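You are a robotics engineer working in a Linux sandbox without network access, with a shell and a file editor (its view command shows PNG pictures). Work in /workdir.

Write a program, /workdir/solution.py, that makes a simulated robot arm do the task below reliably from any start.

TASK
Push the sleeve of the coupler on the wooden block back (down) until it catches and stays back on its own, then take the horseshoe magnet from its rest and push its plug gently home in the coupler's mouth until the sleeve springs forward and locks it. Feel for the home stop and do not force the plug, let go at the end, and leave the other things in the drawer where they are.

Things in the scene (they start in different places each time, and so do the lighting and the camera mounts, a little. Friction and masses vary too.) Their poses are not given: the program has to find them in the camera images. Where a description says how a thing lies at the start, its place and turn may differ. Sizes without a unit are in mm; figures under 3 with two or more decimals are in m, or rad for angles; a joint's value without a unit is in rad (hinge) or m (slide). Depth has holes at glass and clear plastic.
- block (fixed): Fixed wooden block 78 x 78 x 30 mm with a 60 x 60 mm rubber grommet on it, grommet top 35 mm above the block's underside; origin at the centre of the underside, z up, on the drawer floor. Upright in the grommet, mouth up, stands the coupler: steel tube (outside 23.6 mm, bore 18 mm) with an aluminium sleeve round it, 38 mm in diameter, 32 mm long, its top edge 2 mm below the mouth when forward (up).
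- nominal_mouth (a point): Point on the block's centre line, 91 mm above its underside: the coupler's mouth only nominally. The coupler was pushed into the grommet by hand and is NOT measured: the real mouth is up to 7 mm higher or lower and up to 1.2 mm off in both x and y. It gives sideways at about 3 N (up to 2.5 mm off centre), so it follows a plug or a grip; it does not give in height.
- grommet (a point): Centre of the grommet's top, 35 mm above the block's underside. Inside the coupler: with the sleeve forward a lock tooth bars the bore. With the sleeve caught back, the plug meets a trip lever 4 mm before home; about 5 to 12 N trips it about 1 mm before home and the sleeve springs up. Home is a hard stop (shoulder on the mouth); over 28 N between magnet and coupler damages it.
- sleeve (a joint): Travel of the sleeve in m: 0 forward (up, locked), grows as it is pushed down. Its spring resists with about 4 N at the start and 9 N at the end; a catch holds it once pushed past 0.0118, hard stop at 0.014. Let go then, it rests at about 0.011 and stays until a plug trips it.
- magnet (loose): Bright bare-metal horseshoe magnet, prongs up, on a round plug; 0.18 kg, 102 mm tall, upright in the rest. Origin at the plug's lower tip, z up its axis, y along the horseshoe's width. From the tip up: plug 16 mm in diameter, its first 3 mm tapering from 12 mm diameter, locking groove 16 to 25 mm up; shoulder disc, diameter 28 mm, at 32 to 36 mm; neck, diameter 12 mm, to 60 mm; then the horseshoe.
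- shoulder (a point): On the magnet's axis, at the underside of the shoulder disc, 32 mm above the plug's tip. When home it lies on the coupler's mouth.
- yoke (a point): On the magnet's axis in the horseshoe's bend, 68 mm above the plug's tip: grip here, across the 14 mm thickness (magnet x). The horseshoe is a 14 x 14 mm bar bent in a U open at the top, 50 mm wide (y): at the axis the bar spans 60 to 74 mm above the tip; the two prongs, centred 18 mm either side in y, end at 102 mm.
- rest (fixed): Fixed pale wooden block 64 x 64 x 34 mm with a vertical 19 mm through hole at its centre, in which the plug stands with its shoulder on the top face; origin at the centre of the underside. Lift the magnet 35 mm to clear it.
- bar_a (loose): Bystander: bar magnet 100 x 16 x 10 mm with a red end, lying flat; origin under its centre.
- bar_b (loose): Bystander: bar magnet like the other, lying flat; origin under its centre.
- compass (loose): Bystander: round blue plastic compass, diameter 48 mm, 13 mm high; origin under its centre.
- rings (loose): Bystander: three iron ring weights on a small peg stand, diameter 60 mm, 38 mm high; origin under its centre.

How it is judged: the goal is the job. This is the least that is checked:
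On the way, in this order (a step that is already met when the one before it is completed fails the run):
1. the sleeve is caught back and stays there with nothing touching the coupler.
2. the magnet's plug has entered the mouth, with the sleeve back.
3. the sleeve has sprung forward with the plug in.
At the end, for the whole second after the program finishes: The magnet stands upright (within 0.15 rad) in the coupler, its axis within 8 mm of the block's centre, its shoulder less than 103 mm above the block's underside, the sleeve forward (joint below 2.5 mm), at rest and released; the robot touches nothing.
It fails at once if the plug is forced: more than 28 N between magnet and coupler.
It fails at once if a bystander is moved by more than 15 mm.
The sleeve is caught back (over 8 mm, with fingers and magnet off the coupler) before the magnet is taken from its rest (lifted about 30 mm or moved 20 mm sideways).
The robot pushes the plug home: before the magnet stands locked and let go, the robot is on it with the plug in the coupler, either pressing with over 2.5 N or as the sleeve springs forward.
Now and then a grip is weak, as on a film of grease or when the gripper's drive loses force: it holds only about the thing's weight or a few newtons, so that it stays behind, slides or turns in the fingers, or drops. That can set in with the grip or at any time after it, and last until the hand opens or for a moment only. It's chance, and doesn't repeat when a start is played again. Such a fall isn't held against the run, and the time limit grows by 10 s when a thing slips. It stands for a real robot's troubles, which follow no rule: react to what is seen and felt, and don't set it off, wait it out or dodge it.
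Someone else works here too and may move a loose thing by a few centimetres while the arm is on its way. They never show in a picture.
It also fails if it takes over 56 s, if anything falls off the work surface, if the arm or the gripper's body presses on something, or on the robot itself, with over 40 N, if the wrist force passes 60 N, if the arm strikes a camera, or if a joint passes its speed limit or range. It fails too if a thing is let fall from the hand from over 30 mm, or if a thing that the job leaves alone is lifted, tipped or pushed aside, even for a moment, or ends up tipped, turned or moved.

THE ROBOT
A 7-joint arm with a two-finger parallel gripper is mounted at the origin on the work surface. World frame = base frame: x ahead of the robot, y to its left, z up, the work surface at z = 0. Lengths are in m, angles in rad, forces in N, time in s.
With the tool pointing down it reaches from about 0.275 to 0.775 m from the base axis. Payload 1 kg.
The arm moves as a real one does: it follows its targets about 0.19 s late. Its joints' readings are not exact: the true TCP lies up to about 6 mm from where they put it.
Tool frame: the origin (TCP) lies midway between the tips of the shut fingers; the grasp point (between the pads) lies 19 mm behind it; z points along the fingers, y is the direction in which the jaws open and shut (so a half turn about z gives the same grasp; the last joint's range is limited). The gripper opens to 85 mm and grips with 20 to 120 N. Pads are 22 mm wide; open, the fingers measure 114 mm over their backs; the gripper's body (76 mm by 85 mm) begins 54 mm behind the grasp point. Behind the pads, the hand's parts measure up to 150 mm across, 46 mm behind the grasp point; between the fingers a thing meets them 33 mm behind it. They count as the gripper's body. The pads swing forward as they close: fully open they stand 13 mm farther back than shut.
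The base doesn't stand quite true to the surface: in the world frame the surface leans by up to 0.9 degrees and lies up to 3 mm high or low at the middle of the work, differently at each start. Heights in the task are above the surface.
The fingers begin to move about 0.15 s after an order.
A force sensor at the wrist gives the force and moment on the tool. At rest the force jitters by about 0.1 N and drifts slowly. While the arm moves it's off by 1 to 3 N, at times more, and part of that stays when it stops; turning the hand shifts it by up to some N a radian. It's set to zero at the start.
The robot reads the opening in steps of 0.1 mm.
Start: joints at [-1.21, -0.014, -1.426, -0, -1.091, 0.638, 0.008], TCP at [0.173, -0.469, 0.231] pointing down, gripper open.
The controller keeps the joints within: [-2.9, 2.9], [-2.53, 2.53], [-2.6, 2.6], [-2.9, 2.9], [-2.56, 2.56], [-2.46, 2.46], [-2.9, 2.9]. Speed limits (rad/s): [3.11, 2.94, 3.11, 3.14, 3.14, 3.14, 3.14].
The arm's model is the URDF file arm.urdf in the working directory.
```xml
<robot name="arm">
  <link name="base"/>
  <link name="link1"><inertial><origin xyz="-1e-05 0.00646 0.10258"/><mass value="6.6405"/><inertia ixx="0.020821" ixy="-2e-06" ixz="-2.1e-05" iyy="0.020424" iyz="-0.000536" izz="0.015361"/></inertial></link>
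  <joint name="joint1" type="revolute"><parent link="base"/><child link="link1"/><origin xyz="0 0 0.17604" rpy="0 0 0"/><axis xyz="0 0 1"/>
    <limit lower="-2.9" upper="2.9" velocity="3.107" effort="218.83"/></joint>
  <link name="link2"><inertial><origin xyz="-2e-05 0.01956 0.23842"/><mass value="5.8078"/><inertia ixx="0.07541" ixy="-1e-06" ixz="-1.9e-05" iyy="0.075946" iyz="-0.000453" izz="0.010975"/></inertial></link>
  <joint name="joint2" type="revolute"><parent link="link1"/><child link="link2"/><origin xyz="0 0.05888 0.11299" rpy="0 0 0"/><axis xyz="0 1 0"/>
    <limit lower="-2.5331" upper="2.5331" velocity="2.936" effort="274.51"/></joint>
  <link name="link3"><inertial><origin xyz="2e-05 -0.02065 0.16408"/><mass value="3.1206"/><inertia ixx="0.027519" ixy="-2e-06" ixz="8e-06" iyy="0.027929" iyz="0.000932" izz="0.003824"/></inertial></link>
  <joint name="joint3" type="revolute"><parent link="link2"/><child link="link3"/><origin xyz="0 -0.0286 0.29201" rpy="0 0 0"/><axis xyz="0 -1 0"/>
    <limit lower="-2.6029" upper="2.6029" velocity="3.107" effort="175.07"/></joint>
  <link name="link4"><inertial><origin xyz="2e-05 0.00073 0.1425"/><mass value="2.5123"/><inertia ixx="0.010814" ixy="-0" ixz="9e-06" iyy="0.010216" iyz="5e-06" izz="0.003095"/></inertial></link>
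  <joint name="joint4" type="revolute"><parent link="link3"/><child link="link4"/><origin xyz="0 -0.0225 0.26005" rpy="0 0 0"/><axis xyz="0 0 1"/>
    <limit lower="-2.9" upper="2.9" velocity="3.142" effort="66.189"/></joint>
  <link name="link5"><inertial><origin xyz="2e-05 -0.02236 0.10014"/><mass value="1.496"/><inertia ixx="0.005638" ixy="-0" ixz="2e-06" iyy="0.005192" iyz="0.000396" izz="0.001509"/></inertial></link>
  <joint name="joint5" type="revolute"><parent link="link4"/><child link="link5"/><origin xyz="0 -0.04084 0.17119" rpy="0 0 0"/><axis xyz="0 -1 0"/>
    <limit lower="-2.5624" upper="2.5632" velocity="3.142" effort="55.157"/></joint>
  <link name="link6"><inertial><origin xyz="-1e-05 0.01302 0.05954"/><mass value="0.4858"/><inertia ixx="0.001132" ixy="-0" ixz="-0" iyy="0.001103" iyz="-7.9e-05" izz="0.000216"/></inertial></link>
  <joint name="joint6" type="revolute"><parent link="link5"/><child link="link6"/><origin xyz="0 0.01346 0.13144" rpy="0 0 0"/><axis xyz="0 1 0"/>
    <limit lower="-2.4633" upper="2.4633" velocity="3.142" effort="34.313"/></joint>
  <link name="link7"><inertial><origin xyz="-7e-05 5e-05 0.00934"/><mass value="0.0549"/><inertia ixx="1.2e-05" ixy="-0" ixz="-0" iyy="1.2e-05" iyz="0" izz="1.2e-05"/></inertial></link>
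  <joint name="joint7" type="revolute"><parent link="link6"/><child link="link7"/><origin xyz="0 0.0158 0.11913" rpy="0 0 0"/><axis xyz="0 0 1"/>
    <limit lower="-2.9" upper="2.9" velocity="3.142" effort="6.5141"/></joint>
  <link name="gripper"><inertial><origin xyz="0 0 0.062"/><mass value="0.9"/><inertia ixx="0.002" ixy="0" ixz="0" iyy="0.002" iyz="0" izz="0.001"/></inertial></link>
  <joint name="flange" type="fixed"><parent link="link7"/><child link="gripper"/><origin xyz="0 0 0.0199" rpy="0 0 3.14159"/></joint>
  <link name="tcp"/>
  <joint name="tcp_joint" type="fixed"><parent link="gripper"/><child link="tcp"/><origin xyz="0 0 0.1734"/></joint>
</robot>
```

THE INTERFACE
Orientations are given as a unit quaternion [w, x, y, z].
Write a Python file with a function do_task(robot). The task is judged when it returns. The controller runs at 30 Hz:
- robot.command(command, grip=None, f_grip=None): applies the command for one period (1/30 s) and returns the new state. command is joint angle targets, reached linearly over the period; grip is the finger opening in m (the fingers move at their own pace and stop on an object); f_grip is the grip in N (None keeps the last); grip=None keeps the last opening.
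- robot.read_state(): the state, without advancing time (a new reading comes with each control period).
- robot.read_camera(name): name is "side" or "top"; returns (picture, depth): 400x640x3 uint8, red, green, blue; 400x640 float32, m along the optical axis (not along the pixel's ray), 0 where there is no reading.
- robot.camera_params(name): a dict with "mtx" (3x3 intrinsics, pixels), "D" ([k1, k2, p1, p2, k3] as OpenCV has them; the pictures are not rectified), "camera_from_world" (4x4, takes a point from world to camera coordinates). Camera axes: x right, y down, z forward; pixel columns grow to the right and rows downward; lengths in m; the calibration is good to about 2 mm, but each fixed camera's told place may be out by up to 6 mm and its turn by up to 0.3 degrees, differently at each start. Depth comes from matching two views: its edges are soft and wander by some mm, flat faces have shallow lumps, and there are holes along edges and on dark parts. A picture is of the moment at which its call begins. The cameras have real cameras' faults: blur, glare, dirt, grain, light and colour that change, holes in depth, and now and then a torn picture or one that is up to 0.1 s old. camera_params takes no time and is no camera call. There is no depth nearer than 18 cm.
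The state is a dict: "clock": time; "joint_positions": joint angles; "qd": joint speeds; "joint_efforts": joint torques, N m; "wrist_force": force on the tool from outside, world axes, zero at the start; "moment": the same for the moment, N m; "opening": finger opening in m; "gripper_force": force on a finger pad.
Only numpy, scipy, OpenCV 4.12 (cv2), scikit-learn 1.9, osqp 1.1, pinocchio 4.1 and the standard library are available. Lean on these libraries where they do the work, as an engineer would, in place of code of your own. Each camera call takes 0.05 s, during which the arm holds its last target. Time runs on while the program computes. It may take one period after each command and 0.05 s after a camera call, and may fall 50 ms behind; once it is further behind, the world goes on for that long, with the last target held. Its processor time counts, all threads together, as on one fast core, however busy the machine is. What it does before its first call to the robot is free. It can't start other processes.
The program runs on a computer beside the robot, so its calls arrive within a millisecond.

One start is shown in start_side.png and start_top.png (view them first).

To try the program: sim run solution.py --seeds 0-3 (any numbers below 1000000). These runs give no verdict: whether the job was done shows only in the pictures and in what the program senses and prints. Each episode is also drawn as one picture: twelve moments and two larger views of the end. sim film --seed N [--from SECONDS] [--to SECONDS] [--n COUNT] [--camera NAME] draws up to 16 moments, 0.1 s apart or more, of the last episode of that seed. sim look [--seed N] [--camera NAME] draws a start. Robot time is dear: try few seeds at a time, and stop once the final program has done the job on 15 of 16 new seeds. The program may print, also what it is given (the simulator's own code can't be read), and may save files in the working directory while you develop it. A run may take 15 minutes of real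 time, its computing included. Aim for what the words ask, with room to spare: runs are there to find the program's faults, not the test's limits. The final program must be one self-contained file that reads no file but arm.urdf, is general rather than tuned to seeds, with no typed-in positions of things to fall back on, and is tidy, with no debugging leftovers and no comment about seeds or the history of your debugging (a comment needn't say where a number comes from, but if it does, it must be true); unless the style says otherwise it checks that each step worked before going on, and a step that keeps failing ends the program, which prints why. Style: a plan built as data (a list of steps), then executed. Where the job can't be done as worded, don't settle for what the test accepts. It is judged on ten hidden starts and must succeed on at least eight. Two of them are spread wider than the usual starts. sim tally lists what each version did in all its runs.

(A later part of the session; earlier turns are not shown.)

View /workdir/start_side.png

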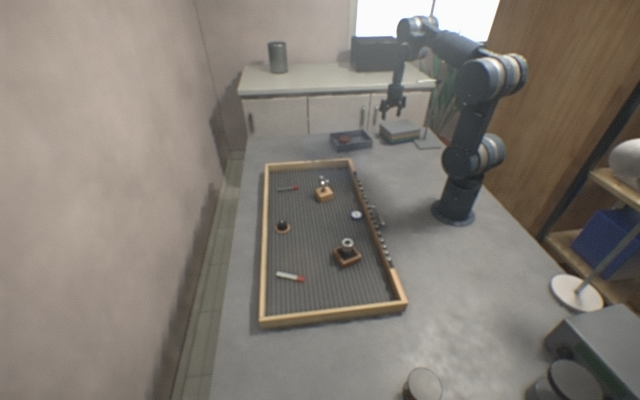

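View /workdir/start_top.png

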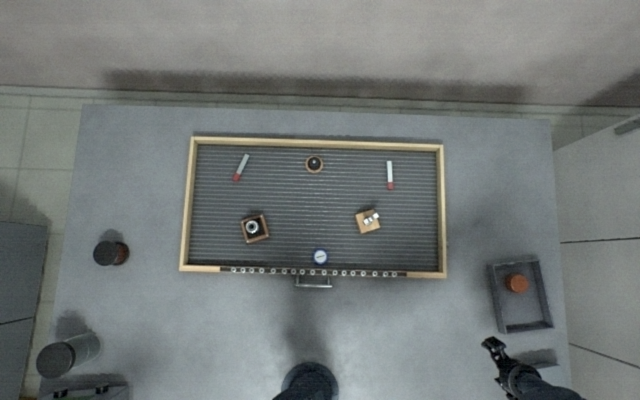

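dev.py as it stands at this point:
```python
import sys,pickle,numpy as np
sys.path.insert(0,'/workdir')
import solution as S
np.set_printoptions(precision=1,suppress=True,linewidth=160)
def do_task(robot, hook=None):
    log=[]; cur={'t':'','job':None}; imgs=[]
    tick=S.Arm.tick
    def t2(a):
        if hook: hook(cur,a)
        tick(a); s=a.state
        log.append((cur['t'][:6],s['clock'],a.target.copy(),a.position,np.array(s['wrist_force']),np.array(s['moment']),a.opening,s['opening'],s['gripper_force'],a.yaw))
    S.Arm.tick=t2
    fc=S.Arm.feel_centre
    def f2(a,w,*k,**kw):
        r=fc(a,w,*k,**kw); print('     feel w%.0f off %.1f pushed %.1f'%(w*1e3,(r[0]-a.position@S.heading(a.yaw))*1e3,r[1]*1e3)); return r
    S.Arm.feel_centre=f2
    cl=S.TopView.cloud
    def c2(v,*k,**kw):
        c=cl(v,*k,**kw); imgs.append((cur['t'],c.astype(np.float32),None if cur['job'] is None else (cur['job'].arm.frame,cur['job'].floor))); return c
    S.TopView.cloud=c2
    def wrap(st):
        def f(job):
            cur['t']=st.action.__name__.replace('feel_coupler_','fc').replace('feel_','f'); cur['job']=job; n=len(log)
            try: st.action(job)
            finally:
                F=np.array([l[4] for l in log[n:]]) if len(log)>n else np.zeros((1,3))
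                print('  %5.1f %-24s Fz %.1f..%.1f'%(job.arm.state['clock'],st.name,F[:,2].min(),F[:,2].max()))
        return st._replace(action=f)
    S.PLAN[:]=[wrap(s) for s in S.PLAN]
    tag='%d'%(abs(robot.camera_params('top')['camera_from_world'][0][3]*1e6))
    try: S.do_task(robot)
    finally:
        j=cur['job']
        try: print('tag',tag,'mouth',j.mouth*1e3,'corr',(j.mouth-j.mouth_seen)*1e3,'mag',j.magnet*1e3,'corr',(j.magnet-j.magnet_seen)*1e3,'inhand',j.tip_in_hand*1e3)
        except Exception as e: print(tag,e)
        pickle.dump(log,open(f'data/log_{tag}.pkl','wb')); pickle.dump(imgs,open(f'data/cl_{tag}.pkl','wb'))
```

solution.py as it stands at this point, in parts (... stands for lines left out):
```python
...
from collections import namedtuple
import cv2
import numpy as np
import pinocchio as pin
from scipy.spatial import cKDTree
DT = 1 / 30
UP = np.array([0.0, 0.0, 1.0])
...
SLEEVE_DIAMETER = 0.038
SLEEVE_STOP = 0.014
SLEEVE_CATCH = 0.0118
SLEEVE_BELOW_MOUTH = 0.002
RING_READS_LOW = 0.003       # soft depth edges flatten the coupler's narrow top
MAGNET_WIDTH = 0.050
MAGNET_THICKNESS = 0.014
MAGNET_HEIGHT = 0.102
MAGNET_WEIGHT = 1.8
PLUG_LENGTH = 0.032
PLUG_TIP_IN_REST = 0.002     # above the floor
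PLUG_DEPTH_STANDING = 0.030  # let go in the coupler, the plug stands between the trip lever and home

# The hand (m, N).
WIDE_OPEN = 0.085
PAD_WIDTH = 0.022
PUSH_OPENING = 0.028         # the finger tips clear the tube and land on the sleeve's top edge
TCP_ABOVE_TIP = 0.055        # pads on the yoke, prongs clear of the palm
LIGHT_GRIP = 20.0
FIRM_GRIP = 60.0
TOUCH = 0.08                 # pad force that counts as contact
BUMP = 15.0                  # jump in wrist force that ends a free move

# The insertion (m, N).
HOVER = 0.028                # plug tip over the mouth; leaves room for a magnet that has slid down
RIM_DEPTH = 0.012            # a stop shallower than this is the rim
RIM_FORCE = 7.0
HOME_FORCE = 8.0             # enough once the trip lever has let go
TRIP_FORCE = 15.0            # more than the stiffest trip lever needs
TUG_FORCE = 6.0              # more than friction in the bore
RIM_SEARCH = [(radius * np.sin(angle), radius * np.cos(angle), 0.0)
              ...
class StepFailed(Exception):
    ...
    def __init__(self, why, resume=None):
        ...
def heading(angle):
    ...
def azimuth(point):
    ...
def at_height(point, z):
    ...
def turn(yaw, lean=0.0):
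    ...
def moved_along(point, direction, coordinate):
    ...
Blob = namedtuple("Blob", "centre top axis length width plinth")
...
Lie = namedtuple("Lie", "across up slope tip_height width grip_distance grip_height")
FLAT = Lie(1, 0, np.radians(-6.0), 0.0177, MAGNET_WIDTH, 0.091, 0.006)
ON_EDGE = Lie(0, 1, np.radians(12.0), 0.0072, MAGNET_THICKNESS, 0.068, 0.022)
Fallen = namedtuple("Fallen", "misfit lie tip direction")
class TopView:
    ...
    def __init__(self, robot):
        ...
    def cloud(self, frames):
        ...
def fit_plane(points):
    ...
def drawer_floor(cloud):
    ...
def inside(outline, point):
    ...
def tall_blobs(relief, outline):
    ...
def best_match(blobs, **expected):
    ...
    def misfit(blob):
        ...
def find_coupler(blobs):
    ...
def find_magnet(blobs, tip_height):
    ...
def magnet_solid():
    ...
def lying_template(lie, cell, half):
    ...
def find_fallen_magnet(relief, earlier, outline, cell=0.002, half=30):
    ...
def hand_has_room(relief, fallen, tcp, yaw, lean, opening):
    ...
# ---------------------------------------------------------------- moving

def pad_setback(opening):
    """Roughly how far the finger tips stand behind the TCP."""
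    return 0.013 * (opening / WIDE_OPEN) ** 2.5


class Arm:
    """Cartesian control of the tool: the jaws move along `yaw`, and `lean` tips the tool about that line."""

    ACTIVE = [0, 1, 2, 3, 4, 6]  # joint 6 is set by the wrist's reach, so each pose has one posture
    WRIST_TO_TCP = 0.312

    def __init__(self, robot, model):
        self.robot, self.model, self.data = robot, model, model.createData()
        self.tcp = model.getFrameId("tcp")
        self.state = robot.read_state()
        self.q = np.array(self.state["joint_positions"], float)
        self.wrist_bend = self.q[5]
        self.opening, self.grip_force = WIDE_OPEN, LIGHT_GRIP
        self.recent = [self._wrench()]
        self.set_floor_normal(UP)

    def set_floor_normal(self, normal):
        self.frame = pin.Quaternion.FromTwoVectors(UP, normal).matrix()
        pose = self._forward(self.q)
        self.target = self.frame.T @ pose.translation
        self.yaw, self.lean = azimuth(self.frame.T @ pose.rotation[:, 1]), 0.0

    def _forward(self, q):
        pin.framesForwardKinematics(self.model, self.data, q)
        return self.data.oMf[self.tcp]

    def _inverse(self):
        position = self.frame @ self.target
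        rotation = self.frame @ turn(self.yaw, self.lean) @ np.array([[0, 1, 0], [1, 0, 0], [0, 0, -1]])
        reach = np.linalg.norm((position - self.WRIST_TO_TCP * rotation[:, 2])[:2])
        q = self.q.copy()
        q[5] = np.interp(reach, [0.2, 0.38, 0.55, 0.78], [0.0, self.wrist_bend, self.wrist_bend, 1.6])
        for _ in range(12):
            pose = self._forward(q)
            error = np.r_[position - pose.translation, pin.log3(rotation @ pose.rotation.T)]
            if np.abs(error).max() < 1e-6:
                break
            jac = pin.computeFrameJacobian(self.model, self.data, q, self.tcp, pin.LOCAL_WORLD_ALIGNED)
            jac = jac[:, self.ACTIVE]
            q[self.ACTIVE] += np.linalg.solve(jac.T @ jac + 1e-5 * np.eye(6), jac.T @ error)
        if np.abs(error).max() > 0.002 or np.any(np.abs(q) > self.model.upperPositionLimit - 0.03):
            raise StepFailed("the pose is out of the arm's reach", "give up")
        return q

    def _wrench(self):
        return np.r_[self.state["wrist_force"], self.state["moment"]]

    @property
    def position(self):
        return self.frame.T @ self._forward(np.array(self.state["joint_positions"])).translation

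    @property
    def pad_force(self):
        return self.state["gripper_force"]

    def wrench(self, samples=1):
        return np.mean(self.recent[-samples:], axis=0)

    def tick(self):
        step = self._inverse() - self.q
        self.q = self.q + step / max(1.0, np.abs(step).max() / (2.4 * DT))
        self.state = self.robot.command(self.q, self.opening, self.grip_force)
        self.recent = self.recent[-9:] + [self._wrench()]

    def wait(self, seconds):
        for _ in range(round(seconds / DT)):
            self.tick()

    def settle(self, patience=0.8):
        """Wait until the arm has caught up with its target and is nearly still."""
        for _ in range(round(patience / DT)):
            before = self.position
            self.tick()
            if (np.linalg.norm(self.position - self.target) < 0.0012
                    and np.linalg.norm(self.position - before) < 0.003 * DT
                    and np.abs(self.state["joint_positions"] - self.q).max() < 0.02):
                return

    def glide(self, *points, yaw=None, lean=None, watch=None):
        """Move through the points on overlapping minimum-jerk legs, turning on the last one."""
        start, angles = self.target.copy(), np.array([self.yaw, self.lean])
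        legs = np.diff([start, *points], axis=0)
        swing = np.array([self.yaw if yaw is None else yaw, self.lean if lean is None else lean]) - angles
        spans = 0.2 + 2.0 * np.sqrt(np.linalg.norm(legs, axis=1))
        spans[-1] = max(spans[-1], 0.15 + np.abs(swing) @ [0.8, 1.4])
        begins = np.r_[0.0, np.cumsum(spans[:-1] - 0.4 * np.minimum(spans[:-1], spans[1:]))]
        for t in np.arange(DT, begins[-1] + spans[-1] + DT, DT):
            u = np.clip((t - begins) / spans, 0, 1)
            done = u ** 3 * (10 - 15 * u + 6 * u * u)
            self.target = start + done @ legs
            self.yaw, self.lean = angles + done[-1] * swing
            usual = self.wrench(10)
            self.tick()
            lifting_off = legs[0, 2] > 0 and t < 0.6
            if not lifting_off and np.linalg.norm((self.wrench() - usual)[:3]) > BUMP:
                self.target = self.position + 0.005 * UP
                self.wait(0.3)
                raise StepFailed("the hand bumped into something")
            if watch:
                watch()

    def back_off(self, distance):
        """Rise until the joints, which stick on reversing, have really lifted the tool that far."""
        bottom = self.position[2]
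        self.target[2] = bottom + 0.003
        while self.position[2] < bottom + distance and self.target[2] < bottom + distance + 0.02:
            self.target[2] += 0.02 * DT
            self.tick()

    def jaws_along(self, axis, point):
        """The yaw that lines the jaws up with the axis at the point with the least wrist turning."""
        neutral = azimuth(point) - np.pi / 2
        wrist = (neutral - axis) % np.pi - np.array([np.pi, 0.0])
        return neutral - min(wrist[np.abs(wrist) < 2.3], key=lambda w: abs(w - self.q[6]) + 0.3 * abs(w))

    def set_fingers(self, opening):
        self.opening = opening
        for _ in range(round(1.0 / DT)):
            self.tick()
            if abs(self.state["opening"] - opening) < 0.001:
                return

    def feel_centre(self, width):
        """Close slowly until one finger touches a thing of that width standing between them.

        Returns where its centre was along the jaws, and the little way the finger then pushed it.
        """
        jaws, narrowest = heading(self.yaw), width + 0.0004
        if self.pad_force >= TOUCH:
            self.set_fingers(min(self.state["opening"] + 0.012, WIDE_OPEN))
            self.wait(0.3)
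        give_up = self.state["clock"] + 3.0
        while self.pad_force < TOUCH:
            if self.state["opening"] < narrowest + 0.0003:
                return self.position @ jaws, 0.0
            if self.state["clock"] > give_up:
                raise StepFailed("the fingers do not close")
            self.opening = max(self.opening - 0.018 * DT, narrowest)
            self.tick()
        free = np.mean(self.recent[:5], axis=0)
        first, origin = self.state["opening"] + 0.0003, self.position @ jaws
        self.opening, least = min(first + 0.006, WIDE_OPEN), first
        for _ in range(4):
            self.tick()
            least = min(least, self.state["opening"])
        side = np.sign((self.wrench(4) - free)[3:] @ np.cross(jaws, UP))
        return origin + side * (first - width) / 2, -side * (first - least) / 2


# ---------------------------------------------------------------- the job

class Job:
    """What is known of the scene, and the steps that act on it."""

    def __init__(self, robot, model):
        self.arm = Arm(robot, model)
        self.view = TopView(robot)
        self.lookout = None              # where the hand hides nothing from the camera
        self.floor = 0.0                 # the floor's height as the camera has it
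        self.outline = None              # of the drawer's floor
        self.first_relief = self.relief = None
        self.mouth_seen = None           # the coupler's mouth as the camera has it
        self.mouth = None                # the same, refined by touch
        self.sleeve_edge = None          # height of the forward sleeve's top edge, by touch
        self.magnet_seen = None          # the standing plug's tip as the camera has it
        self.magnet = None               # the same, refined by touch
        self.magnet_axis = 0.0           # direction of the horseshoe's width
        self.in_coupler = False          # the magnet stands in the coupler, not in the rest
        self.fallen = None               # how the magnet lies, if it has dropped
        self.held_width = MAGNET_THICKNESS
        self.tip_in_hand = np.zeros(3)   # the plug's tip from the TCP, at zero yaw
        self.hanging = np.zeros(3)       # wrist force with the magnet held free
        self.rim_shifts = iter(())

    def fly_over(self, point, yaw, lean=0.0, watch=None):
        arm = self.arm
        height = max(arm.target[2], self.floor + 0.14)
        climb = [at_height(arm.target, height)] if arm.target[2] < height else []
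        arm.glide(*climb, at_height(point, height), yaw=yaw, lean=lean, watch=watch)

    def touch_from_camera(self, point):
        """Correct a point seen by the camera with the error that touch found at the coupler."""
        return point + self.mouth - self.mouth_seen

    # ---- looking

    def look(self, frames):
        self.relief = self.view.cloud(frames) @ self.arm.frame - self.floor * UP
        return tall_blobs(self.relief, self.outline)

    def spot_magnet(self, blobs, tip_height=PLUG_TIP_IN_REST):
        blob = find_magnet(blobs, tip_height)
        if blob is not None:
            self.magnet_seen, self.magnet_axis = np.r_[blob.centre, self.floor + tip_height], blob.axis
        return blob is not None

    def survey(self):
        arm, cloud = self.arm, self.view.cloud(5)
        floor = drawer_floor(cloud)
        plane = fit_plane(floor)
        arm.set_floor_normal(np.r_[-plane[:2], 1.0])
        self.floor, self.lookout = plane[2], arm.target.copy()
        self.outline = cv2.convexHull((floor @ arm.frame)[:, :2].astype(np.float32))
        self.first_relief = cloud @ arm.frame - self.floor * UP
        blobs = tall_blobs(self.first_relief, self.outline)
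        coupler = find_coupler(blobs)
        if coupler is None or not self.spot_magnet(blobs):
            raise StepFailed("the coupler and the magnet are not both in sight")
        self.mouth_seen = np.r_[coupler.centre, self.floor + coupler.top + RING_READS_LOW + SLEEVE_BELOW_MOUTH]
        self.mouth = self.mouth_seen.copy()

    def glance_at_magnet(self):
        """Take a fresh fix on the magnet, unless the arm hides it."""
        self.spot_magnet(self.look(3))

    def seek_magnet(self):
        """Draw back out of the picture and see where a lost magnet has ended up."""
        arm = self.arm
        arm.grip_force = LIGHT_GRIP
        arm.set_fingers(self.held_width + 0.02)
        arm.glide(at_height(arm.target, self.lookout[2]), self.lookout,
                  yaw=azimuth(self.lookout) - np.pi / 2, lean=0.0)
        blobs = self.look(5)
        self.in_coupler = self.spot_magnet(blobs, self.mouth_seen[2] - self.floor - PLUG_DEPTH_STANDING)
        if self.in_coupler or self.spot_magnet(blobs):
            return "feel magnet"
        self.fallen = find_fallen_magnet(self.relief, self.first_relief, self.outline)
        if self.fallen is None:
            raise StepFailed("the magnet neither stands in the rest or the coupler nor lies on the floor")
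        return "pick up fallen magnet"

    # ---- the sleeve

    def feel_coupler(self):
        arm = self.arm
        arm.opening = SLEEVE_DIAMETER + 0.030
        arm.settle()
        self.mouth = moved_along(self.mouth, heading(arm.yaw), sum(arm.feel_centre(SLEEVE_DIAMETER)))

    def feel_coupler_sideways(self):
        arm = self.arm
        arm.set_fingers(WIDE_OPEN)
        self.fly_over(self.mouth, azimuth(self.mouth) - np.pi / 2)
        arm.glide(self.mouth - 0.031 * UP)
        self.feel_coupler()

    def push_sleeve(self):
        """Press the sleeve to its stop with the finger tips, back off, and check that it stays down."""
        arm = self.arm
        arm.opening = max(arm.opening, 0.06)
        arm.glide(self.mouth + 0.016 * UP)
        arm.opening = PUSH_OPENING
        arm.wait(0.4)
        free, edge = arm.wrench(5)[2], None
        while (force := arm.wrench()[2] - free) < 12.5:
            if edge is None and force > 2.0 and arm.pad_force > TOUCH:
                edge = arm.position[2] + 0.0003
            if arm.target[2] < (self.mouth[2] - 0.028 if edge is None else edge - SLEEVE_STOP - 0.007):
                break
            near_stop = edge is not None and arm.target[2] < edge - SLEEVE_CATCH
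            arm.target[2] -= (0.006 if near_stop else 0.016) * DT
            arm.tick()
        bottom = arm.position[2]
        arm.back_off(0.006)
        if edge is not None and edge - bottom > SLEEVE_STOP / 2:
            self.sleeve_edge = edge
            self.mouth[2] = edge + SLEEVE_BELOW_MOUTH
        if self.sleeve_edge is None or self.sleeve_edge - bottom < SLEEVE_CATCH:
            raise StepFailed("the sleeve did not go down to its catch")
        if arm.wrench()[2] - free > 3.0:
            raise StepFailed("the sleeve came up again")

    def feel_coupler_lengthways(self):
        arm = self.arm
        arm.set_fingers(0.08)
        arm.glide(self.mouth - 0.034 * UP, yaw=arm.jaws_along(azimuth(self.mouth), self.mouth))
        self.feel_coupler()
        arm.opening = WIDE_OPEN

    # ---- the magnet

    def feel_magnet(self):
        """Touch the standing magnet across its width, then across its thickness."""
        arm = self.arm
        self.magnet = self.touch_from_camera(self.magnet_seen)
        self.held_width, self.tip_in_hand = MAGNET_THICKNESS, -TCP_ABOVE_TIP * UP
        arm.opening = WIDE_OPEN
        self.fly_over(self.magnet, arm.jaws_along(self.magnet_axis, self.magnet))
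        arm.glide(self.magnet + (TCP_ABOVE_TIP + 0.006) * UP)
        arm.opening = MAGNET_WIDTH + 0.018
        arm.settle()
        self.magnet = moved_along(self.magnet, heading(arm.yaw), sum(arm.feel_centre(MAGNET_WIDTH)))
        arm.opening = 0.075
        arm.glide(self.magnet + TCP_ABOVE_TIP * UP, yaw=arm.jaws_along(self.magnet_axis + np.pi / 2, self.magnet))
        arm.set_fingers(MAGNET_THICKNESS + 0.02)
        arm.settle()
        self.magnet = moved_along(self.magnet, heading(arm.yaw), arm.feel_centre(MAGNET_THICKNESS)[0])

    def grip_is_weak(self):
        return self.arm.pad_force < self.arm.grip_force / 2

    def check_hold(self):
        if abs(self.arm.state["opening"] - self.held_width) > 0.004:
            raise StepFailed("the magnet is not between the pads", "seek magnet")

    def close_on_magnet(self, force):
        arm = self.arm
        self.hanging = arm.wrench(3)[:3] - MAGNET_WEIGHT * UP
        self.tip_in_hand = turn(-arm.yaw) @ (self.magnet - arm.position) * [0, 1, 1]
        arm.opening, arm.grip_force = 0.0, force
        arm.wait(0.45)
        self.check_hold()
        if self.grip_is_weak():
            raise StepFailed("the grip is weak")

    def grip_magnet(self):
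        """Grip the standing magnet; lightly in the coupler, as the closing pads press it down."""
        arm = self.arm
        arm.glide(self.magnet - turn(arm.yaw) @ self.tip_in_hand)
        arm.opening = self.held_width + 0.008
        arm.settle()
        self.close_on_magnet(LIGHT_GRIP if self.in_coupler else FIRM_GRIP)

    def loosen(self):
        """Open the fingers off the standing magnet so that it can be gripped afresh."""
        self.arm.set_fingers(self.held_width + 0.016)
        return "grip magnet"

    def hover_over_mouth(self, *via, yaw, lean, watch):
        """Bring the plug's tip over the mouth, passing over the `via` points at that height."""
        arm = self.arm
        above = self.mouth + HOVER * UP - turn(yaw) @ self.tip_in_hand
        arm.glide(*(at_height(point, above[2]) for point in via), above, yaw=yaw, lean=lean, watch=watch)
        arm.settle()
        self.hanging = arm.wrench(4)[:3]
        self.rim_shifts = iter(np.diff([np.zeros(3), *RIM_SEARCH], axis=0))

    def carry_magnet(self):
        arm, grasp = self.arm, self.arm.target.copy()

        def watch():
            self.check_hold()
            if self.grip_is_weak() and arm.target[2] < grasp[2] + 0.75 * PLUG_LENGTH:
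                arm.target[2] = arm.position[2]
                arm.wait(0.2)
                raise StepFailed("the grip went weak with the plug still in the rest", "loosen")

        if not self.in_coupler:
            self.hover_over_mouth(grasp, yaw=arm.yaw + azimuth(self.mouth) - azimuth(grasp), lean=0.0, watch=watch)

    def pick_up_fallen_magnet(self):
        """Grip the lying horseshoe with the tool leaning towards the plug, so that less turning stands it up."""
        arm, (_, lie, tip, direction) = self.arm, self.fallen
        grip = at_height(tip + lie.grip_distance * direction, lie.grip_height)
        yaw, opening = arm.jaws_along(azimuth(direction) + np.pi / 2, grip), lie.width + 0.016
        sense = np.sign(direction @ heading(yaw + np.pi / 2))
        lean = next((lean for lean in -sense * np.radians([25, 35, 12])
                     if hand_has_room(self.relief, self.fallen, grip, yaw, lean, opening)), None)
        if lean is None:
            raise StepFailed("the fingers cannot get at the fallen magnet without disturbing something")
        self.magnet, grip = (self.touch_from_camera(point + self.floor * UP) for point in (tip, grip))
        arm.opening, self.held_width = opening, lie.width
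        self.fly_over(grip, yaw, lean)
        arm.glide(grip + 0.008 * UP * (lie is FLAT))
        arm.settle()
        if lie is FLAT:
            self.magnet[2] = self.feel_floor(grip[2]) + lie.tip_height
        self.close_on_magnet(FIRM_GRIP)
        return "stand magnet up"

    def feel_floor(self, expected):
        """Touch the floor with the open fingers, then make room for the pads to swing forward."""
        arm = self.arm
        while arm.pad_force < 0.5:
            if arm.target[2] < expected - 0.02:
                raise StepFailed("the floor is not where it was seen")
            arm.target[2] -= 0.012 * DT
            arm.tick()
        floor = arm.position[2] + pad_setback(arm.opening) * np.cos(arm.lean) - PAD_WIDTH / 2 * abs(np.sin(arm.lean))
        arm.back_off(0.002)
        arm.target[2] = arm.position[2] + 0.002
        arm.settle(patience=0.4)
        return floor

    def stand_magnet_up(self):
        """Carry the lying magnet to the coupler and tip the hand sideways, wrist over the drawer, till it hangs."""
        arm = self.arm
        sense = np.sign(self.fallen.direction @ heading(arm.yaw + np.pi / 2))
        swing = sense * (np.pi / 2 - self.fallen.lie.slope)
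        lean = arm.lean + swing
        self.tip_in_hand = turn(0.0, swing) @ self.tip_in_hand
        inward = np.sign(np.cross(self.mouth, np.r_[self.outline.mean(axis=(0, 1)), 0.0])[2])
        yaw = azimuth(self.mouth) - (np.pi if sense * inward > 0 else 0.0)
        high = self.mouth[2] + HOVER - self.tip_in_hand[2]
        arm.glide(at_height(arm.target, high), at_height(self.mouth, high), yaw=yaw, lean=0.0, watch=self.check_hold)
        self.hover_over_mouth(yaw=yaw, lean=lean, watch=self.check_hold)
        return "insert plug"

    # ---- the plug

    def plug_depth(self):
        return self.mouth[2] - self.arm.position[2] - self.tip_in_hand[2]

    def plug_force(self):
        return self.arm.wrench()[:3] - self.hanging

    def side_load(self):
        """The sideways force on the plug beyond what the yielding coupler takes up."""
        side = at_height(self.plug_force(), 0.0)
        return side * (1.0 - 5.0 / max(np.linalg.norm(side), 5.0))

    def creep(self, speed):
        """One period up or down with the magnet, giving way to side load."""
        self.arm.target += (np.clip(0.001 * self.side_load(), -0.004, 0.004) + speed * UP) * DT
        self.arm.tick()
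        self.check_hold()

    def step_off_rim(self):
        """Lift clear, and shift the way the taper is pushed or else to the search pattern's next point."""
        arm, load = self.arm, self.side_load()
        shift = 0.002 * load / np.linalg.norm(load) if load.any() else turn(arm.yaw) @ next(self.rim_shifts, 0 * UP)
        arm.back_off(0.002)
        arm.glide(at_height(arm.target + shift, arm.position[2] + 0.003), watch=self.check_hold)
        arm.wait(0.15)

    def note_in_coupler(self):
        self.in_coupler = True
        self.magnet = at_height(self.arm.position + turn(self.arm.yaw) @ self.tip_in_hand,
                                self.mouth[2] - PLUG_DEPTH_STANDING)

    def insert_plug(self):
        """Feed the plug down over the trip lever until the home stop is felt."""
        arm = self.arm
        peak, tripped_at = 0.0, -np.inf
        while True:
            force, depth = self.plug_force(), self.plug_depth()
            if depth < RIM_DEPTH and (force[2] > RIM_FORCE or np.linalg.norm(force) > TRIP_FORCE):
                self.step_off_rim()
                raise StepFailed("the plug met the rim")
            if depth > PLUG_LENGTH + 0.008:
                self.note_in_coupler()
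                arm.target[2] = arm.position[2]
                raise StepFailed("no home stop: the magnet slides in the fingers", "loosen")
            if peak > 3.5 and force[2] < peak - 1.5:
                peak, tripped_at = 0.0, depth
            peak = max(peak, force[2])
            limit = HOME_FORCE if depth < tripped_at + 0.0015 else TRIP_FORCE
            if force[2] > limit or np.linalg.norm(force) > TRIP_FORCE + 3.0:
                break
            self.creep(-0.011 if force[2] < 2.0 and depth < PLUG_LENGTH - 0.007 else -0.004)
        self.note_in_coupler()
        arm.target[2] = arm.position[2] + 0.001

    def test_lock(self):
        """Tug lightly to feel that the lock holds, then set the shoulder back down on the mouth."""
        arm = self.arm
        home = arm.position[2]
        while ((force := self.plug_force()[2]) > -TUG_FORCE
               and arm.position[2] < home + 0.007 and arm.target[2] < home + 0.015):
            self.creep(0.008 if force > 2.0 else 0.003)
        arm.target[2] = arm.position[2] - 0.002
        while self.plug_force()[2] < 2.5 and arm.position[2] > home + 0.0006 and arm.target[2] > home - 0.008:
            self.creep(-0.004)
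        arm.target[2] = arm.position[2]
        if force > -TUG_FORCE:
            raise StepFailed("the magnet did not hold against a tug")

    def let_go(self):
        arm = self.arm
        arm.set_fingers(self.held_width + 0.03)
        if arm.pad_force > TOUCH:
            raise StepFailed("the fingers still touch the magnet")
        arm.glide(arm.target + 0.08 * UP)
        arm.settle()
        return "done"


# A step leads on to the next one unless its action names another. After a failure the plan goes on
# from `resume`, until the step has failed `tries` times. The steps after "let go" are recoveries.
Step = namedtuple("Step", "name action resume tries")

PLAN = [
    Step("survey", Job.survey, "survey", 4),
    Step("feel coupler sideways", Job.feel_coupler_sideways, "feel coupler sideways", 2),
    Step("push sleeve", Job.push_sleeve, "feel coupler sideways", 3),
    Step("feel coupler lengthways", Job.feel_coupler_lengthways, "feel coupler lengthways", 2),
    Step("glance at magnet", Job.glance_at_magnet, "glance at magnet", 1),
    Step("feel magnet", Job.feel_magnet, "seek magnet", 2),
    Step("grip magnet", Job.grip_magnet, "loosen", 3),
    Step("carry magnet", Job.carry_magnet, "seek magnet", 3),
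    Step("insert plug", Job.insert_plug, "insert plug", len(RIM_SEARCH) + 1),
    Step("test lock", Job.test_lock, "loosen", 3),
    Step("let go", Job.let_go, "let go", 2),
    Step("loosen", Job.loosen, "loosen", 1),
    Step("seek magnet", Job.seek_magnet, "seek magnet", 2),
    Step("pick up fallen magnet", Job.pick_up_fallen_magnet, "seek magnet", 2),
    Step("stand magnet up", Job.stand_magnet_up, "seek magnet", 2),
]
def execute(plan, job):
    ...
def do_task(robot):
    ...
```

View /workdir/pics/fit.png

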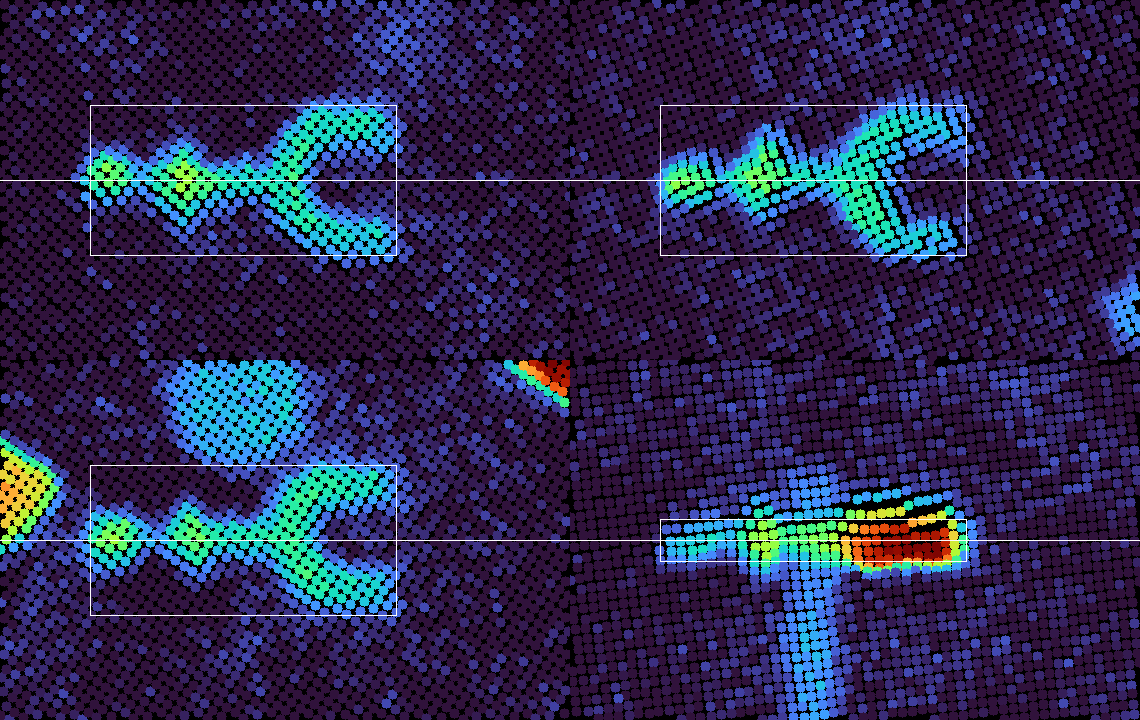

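```bash
cd /workdir; cat > off3.py <<'E'
import numpy as np,pinocchio as pin,solution as S,collections
m=pin.buildModelFromUrdf('arm.urdf'); d=m.createData()
class R:
    def __init__(s): s.q=np.array([-1.21,-0.014,-1.426,0,-1.091,0.638,0.008]); s.t=0; s.vmax=0; s.low=9; s.qs=[]
    def read_state(s): return dict(clock=s.t,joint_positions=s.q,wrist_force=np.zeros(3),moment=np.zeros(3),opening=0.05,gripper_force=60)
    def command(s,q,g,f):
        s.vmax=max(s.vmax,abs(q-s.q).max()*30); s.q=q.copy(); s.t+=1/30; s.qs.append(s.q)
        pin.forwardKinematics(m,d,q); s.low=min(s.low,min(d.oMi[i].translation[2] for i in (3,4,5,6))); return s.read_state()
S.TopView=lambda r:None; S.hand_has_room=lambda *a:abs(abs(a[4])-np.radians(LEAN))<.01; S.Job.check_hold=lambda s:None; S.Job.feel_floor=lambda s,e:0.; S.Arm.set_fingers=lambda s,o:None
rng=np.random.default_rng(0); out=[]; bad=0
for i in range(250):
    LEAN=rng.choice([25,25,25,35,12]); r=R(); j=S.Job(r,m); j.lookout=j.arm.target.copy()
    j.outline=np.array([[[.4,-.41]],[[.8,-.41]],[[.8,.41]],[[.4,.41]]],np.float32)
    j.mouth=np.array([rng.uniform(.46,.68),rng.uniform(-.3,.3),.091]); j.mouth_seen=j.mouth.copy(); j.relief=None
    lie=[S.FLAT,S.ON_EDGE][i%4==0]; dr=S.heading(rng.uniform(0,7)); g=np.array([rng.uniform(.45,.7),rng.uniform(-.28,.28),lie.tip_height])
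    j.fallen=S.Fallen(0,lie,g-dr*.09,dr); st='pick'
    try:
        j.pick_up_fallen_magnet(); a=j.arm
        T=a._forward(r.q).copy(); ax=T.rotation.T@(dr*np.cos(lie.slope)+S.UP*np.sin(lie.slope)); tip=T.inverse().act(j.fallen.tip)
        st='stand'; j.stand_magnet_up(); T=a._forward(r.q).copy(); e=(np.linalg.norm(T.rotation@ax-S.UP),np.linalg.norm(T.act(tip)-j.mouth-S.HOVER*S.UP))
        t=r.t; st='ins'; a.glide(a.target-.06*S.UP); st='up'; a.glide(a.target+.08*S.UP)
        out.append([t,r.vmax,r.low,*e,*abs(np.array(r.qs)).max(0)])
    except S.StepFailed as e: bad+=1; print(st,LEAN,g.round(2),dr.round(1),j.mouth.round(2),r.q.round(1))
np.set_printoptions(precision=3,suppress=True,linewidth=150); o=np.array(out); print(bad,o.min(0),o.mean(0),o.max(0),sep='\n')
E
python3 off3.py
```

```text
pick 25 [0.69 0.22 0.02] [0.5 0.9 0. ] [0.68 0.27 0.09] [ 0.4  1.  -0.3 -0.2 -0.6  1.6 -0.6]
pick 25 [ 0.68 -0.13  0.02] [ 0.8 -0.6  0. ] [ 0.57 -0.16  0.09] [-0.3  1.1 -0.2  0.2 -0.7  1.6  0.5]
pick 25 [0.69 0.   0.02] [0.8 0.5 0. ] [ 0.65 -0.05  0.09] [ 0.1  1.1 -0.2 -0.2 -0.7  1.6 -0.5]
pick 35 [ 0.68 -0.19  0.02] [0.8 0.6 0. ] [ 0.59 -0.06  0.09] [-0.1  1.2 -0.1 -0.4 -0.7  1.6 -0.8]
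pick 25 [0.63 0.27 0.02] [0.9 0.4 0. ] [0.5  0.05 0.09] [ 0.4  1.  -0.2  0.  -0.7  1.6  0. ]
pick 35 [ 0.66 -0.13  0.01] [ 0.7 -0.8  0. ] [0.57 0.3  0.09] [-0.4  1.1 -0.2  0.4 -0.8  1.6  0.7]
pick 25 [0.65 0.23 0.02] [0.9 0.3 0. ] [ 0.52 -0.03  0.09] [ 0.3  1.  -0.3  0.  -0.7  1.6  0.1]
pick 35 [0.62 0.15 0.02] [1. 0. 0.] [0.57 0.21 0.09] [ 0.1  1.1 -0.2  0.1 -0.8  1.6  0.2]
pick 35 [ 0.61 -0.11  0.02] [1. 0. 0.] [0.53 0.21 0.09] [-0.1  1.1 -0.1 -0.1 -0.9  1.6 -0.2]
pick 25 [0.68 0.17 0.02] [1.  0.2 0. ] [ 0.65 -0.09  0.09] [ 0.2  1.  -0.3  0.  -0.7  1.6  0.1]
pick 25 [0.66 0.18 0.02] [0.6 0.8 0. ] [ 0.65 -0.03  0.09] [ 0.4  1.2 -0.  -0.3 -0.7  1.6 -0.6]
pick 35 [0.66 0.1  0.02] [0.6 0.8 0. ] [ 0.67 -0.28  0.09] [ 0.3  1.2 -0.  -0.4 -0.8  1.6 -0.8]
pick 25 [ 0.67 -0.09  0.02] [1. 0. 0.] [0.54 0.21 0.09] [-0.1  1.  -0.2 -0.  -0.7  1.6 -0.1]
pick 35 [ 0.7  -0.24  0.02] [1.  0.3 0. ] [ 0.55 -0.09  0.09] [-0.4  1.  -0.3 -0.2 -0.7  1.6 -0.4]
pick 25 [ 0.7  -0.14  0.02] [1.  0.2 0. ] [ 0.51 -0.3   0.09] [-0.2  1.  -0.3 -0.1 -0.6  1.6 -0.3]
15
[6.667 1.03  0.168 0.    0.    1.21  0.444 1.425 0.657 1.092 0.638 1.563]
[8.231 1.686 0.252 0.    0.    1.21  0.782 1.734 0.989 1.253 1.21  1.91 ]
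[11.467  2.4    0.312  0.     0.     1.21   1.204  2.481  1.317  1.578  1.6    2.325]
```

```bash
cd /workdir; python3 - <<'E'
s=open('/workdir/solution.py').read()
def rep(a,b):
    global s
    assert s.count(a)==1,a
    s=s.replace(a,b)
rep('''        position = self.frame @ self.target
''','''        position = self.frame @ self.target
''')
rep('''        reach = np.linalg.norm((position - self.WRIST_TO_TCP * rotation[:, 2])[:2])
''','''        reach = wrist_reach(self.target, self.yaw, self.lean)
''')
rep('''    WRIST_TO_TCP = 0.312
''','')
rep('''class Arm:''','''def wrist_reach(tcp, yaw, lean):
    """How far joint 6 stands from the base axis."""
    return np.linalg.norm((tcp + turn(yaw, lean) @ UP * TCP_TO_WRIST)[:2])


class Arm:''')
rep('''PAD_WIDTH = 0.022
''','''PAD_WIDTH = 0.022
TCP_TO_WRIST = 0.312
''')
rep('''np.radians([25, 35, 12])
                     if hand_has_room(''','''np.radians([25, 35, 15, 6])
                     if wrist_reach(grip, yaw, lean) < 0.78
                     and hand_has_room(''')
open('/workdir/solution.py','w').write(s)
s=open('/workdir/dev.py').read()
s=s.replace("try: st.action(job)","try: return st.action(job)").replace("F[:,2].max()))","F[:,2].max()), ('depth %.1f Fxy %.1f'%(job.plug_depth()*1e3,np.linalg.norm(F[:,:2]-job.hanging[:2],axis=1).max()) if st.name in('insert plug','test lock') else ''), job.fallen if st.name=='seek magnet' else '')")
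open('/workdir/dev.py','w').write(s)
E
cat > t_drop.py <<'E'
import sys; sys.path.insert(0,'/workdir')
import numpy as np, dev
st={}
def hook(cur,a):
    if cur['t']=='carry_magnet' and not st.get('done'):
        j=cur['job']; p0=st.setdefault('p0',a.target.copy())
        if np.linalg.norm((a.position-p0)[:2])>.25*np.linalg.norm((j.mouth-p0)[:2]):
            st['n']=st.get('n',0)+1; a.opening=0.017 if st['n']<9 else 0.0
            st['done']=st['n']>=9
def do_task(robot): dev.do_task(robot,hook)
E
sim run t_drop.py --seeds 21-24
```

```text
seed 21: stopped at 66.00 s: out of time (66.0 s, 0.49 s of it while the program computed)
  peaks (forces smoothed over 0.04 s; joint_speed as a share of its limit): {'wrist_N': 42.0, 'joint_speed': 0.61}
  printed:
        0.0 survey                   Fz 0.0..0.0  
         feel w38 off 3.4 pushed -1.4
        5.1 feel coupler sideways    Fz -1.8..2.8  
       10.0 push sleeve              Fz -1.2..13.6  
         feel w38 off 5.0 pushed -1.3
       13.9 feel coupler lengthways  Fz -0.7..3.7  
       13.9 glance at magnet         Fz 0.0..0.0  
         feel w50 off 0.6 pushed -0.4
         feel w14 off 7.0 pushed -1.4
       21.5 feel magnet              Fz -1.9..2.6  
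       23.1 grip magnet              Fz -1.2..17.1  
    23.1 s, grip magnet: the grip is weak
       23.4 loosen                   Fz -0.6..0.7  
       24.3 grip magnet              Fz -0.3..36.1  
       26.0 carry magnet             Fz -4.9..24.4  
    26.0 s, carry magnet: the magnet is not between the pads
       28.9 seek magnet              Fz -1.1..1.6  Fallen(misfit=np.float32(0.049462087), lie=Lie(across=1, up=0, slope=np.float64(-0.10471975511965978), tip_height=0.0177, width=0.05, grip_distance=0.091, grip_height=0.006), tip=array([ 0.6, -0.1,  0. ]), direction=array([ 0.8, -0.6,  0. ]))
       36.3 pick up fallen magnet    Fz -1.2..17.7  
       36.7 stand magnet up          Fz -1.4..5.2  
    36.7 s, stand magnet up: the magnet is not between the pads
       39.6 seek magnet              Fz -1.2..1.8  Fallen(misfit=np.float32(0.0490986), lie=Lie(across=1, up=0, slope=np.float64(-0.10471975511965978), tip_height=0.0177, width=0.05, grip_distance=0.091, grip_height=0.006), tip=array([ 0.6, -0.1,  0. ]), direction=array([ 0.8, -0.6,  0. ]))
       47.0 pick up fallen magnet    Fz -1.1..18.4  
       51.4 stand magnet up          Fz -3.8..9.4  
       54.6 insert plug              Fz -1.5..8.4 depth -11.7 Fxy 1.5 
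    54.6 s, insert plug: the plug met the rim
       56.3 insert plug              Fz -1.5..11.7 depth -14.2 Fxy 1.1 
    56.3 s, insert plug: the plug met the rim
       58.0 insert plug              Fz -1.4..8.9 depth -12.5 Fxy 1.6 
    58.0 s, insert plug: the plug met the rim
       59.8 insert plug              Fz -1.0..18.1 depth -13.1 Fxy 1.5 
    59.8 s, insert plug: the plug met the rim
       61.5 insert plug              Fz -1.2..8.7 depth -11.8 Fxy 1.4 
    61.5 s, insert plug: the plug met the rim
       63.2 insert plug              Fz -1.2..18.1 depth -13.2 Fxy 1.6 
    63.2 s, insert plug: the plug met the rim
       66.0 insert plug              Fz -1.1..0.3 depth 16.7 Fxy 0.6 
    tag 5096 mouth [ 608.4 -190.1   98.8] corr [-4.1 -0.9 -6.5] mag [631.3 -69.1  29.4] corr [  31.6 -238.1    8.3] inhand [  0.   -5.4 -92.4]
seed 22: ran (30.47 s, 0.53 s of it while the program computed)
  peaks (forces smoothed over 0.04 s; joint_speed as a share of its limit): {'wrist_N': 11.74, 'joint_speed': 0.73}
  printed:
        0.0 survey                   Fz 0.0..0.0  
         feel w38 off -6.2 pushed 1.3
        5.2 feel coupler sideways    Fz -1.8..3.2  
       10.1 push sleeve              Fz -0.8..12.7  
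         feel w38 off 1.0 pushed -0.8
       14.4 feel coupler lengthways  Fz -1.1..4.4  
       14.4 glance at magnet         Fz 0.0..0.0  
         feel w50 off 1.5 pushed -1.3
         feel w14 off -4.2 pushed 1.3
       21.9 feel magnet              Fz -1.6..1.4  
       23.2 grip magnet              Fz -1.9..2.3  
       25.0 carry magnet             Fz -4.5..1.8  
    25.0 s, carry magnet: the magnet is not between the pads
       27.8 seek magnet              Fz -1.3..1.4  Fallen(misfit=np.float32(0.04454141), lie=Lie(across=1, up=0, slope=np.float64(-0.10471975511965978), tip_height=0.0177, width=0.05, grip_distance=0.091, grip_height=0.006), tip=array([0.6, 0.1, 0. ]), direction=array([0.1, 1. , 0. ]))
       27.8 pick up fallen magnet    Fz 0.0..0.0  
    27.8 s, pick up fallen magnet: the fingers cannot get at the fallen magnet without disturbing something
       28.6 seek magnet              Fz 0.0..0.4  Fallen(misfit=np.float32(0.052151404), lie=Lie(across=1, up=0, slope=np.float64(-0.10471975511965978), tip_height=0.0177, width=0.05, grip_distance=0.091, grip_height=0.006), tip=array([0.6, 0.1, 0. ]), direction=array([0.1, 1. , 0. ]))
       28.6 pick up fallen magnet    Fz 0.0..0.0  
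    28.6 s, pick up fallen magnet: the fingers cannot get at the fallen magnet without disturbing something
    Giving up at 'pick up fallen magnet': the fingers cannot get at the fallen magnet without disturbing something.
    tag 15198 mouth [548.9 257.   93.9] corr [-2.8  5.1 -9.7] mag [ 539.9 -151.     5.9] corr [ 1.3  5.9 -9.7] inhand [ -0.   -0.2 -54.6]
seed 23: stopped at 56.00 s: out of time (56.0 s, 0.24 s of it while the program computed)
  peaks (forces smoothed over 0.04 s; joint_speed as a share of its limit): {'wrist_N': 22.87, 'joint_speed': 0.61}
  printed:
        0.0 survey                   Fz 0.0..0.0  
         feel w38 off -5.6 pushed 1.4
        5.0 feel coupler sideways    Fz -0.9..3.0  
        9.8 push sleeve              Fz -1.6..14.9  
         feel w38 off 2.0 pushed -1.3
       14.0 feel coupler lengthways  Fz -1.0..2.7  
       14.0 glance at magnet         Fz 0.0..0.0  
         feel w50 off 1.0 pushed -0.6
         feel w14 off -4.2 pushed 1.3
       21.4 feel magnet              Fz -1.7..6.2  
       22.8 grip magnet              Fz -2.0..0.4  
       24.5 carry magnet             Fz -4.8..0.9  
    24.5 s, carry magnet: the magnet is not between the pads
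       27.0 seek magnet              Fz -1.8..1.2  Fallen(misfit=np.float32(0.0916351), lie=Lie(across=1, up=0, slope=np.float64(-0.10471975511965978), tip_height=0.0177, width=0.05, grip_distance=0.091, grip_height=0.006), tip=array([ 0.7, -0.1,  0. ]), direction=array([-1. , -0.1,  0. ]))
       34.0 pick up fallen magnet    Fz -1.6..20.1  
       38.6 stand magnet up          Fz -3.5..1.7  
       42.3 insert plug              Fz -2.4..8.0 depth -10.8 Fxy 2.1 
    42.3 s, insert plug: the plug met the rim
       44.0 insert plug              Fz -2.6..8.1 depth -8.1 Fxy 2.3 
    44.0 s, insert plug: the plug met the rim
       45.9 insert plug              Fz -2.9..15.3 depth -8.6 Fxy 2.7 
    45.9 s, insert plug: the plug met the rim
       47.7 insert plug              Fz -2.5..8.8 depth -8.4 Fxy 1.8 
    47.7 s, insert plug: the plug met the rim
       49.5 insert plug              Fz -2.3..19.0 depth -9.3 Fxy 3.4 
    49.5 s, insert plug: the plug met the rim
       53.5 insert plug              Fz -2.5..6.2 depth 29.6 Fxy 3.4 
       55.3 test lock                Fz -15.2..6.9 depth 29.2 Fxy 3.5 
       56.0 let go                   Fz -1.3..4.3  
    tag 15174 mouth [ 622.1 -145.    93.5] corr [-0.4  4.7 -6.5] mag [ 625.6 -148.4   63.5] corr [   6.3 -332.5   52.7] inhand [  0.    3.8 -91.7]
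seed 24: ran (29.96 s, 1.02 s of it while the program computed)
  peaks (forces smoothed over 0.04 s; joint_speed as a share of its limit): {'wrist_N': 12.53, 'joint_speed': 0.61}
  printed:
        0.0 survey                   Fz 0.0..0.0  
         feel w38 off 7.4 pushed -1.3
        4.9 feel coupler sideways    Fz -1.6..2.5  
        8.9 push sleeve              Fz -1.6..13.5  
         feel w38 off -1.7 pushed 1.3
       13.2 feel coupler lengthways  Fz -1.1..3.4  
       13.2 glance at magnet         Fz 0.0..0.0  
         feel w50 off -0.8 pushed 0.6
         feel w14 off -1.1 pushed 1.0
       21.0 feel magnet              Fz -1.6..1.6  
       22.4 grip magnet              Fz -2.2..1.9  
       24.1 carry magnet             Fz -4.9..1.2  
    24.1 s, carry magnet: the magnet is not between the pads
       26.8 seek magnet              Fz -1.5..1.6  Fallen(misfit=np.float32(0.06800548), lie=Lie(across=1, up=0, slope=np.float64(-0.10471975511965978), tip_height=0.0177, width=0.05, grip_distance=0.091, grip_height=0.006), tip=array([ 0.5, -0.1,  0. ]), direction=array([-0.2,  1. ,  0. ]))
       26.8 pick up fallen magnet    Fz 0.0..0.0  
    26.8 s, pick up fallen magnet: the fingers cannot get at the fallen magnet without disturbing something
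       27.9 seek magnet              Fz -0.3..0.1  Fallen(misfit=np.float32(0.084923126), lie=Lie(across=1, up=0, slope=np.float64(-0.10471975511965978), tip_height=0.0177, width=0.05, grip_distance=0.091, grip_height=0.006), tip=array([ 0.5, -0.1,  0. ]), direction=array([-0.2,  1. ,  0. ]))
       27.9 pick up fallen magnet    Fz 0.0..0.0  
    27.9 s, pick up fallen magnet: the fingers cannot get at the fallen magnet without disturbing something
    Giving up at 'pick up fallen magnet': the fingers cannot get at the fallen magnet without disturbing something.
    tag 7249 mouth [491.4  94.6  84.4] corr [ 0.9 -6.7  2.8] mag [ 467.7 -234.5    3.7] corr [ 2.2 -6.4  2.8] inhand [  0.    0.2 -54.7]
seed 21 drawn, picture: /workdir/pics/film_31_21.png
seed 22 drawn, picture: /workdir/pics/film_31_22.png
seed 23 drawn, picture: /workdir/pics/film_31_23.png
seed 24 drawn, picture: /workdir/pics/film_31_24.png
4 run
```

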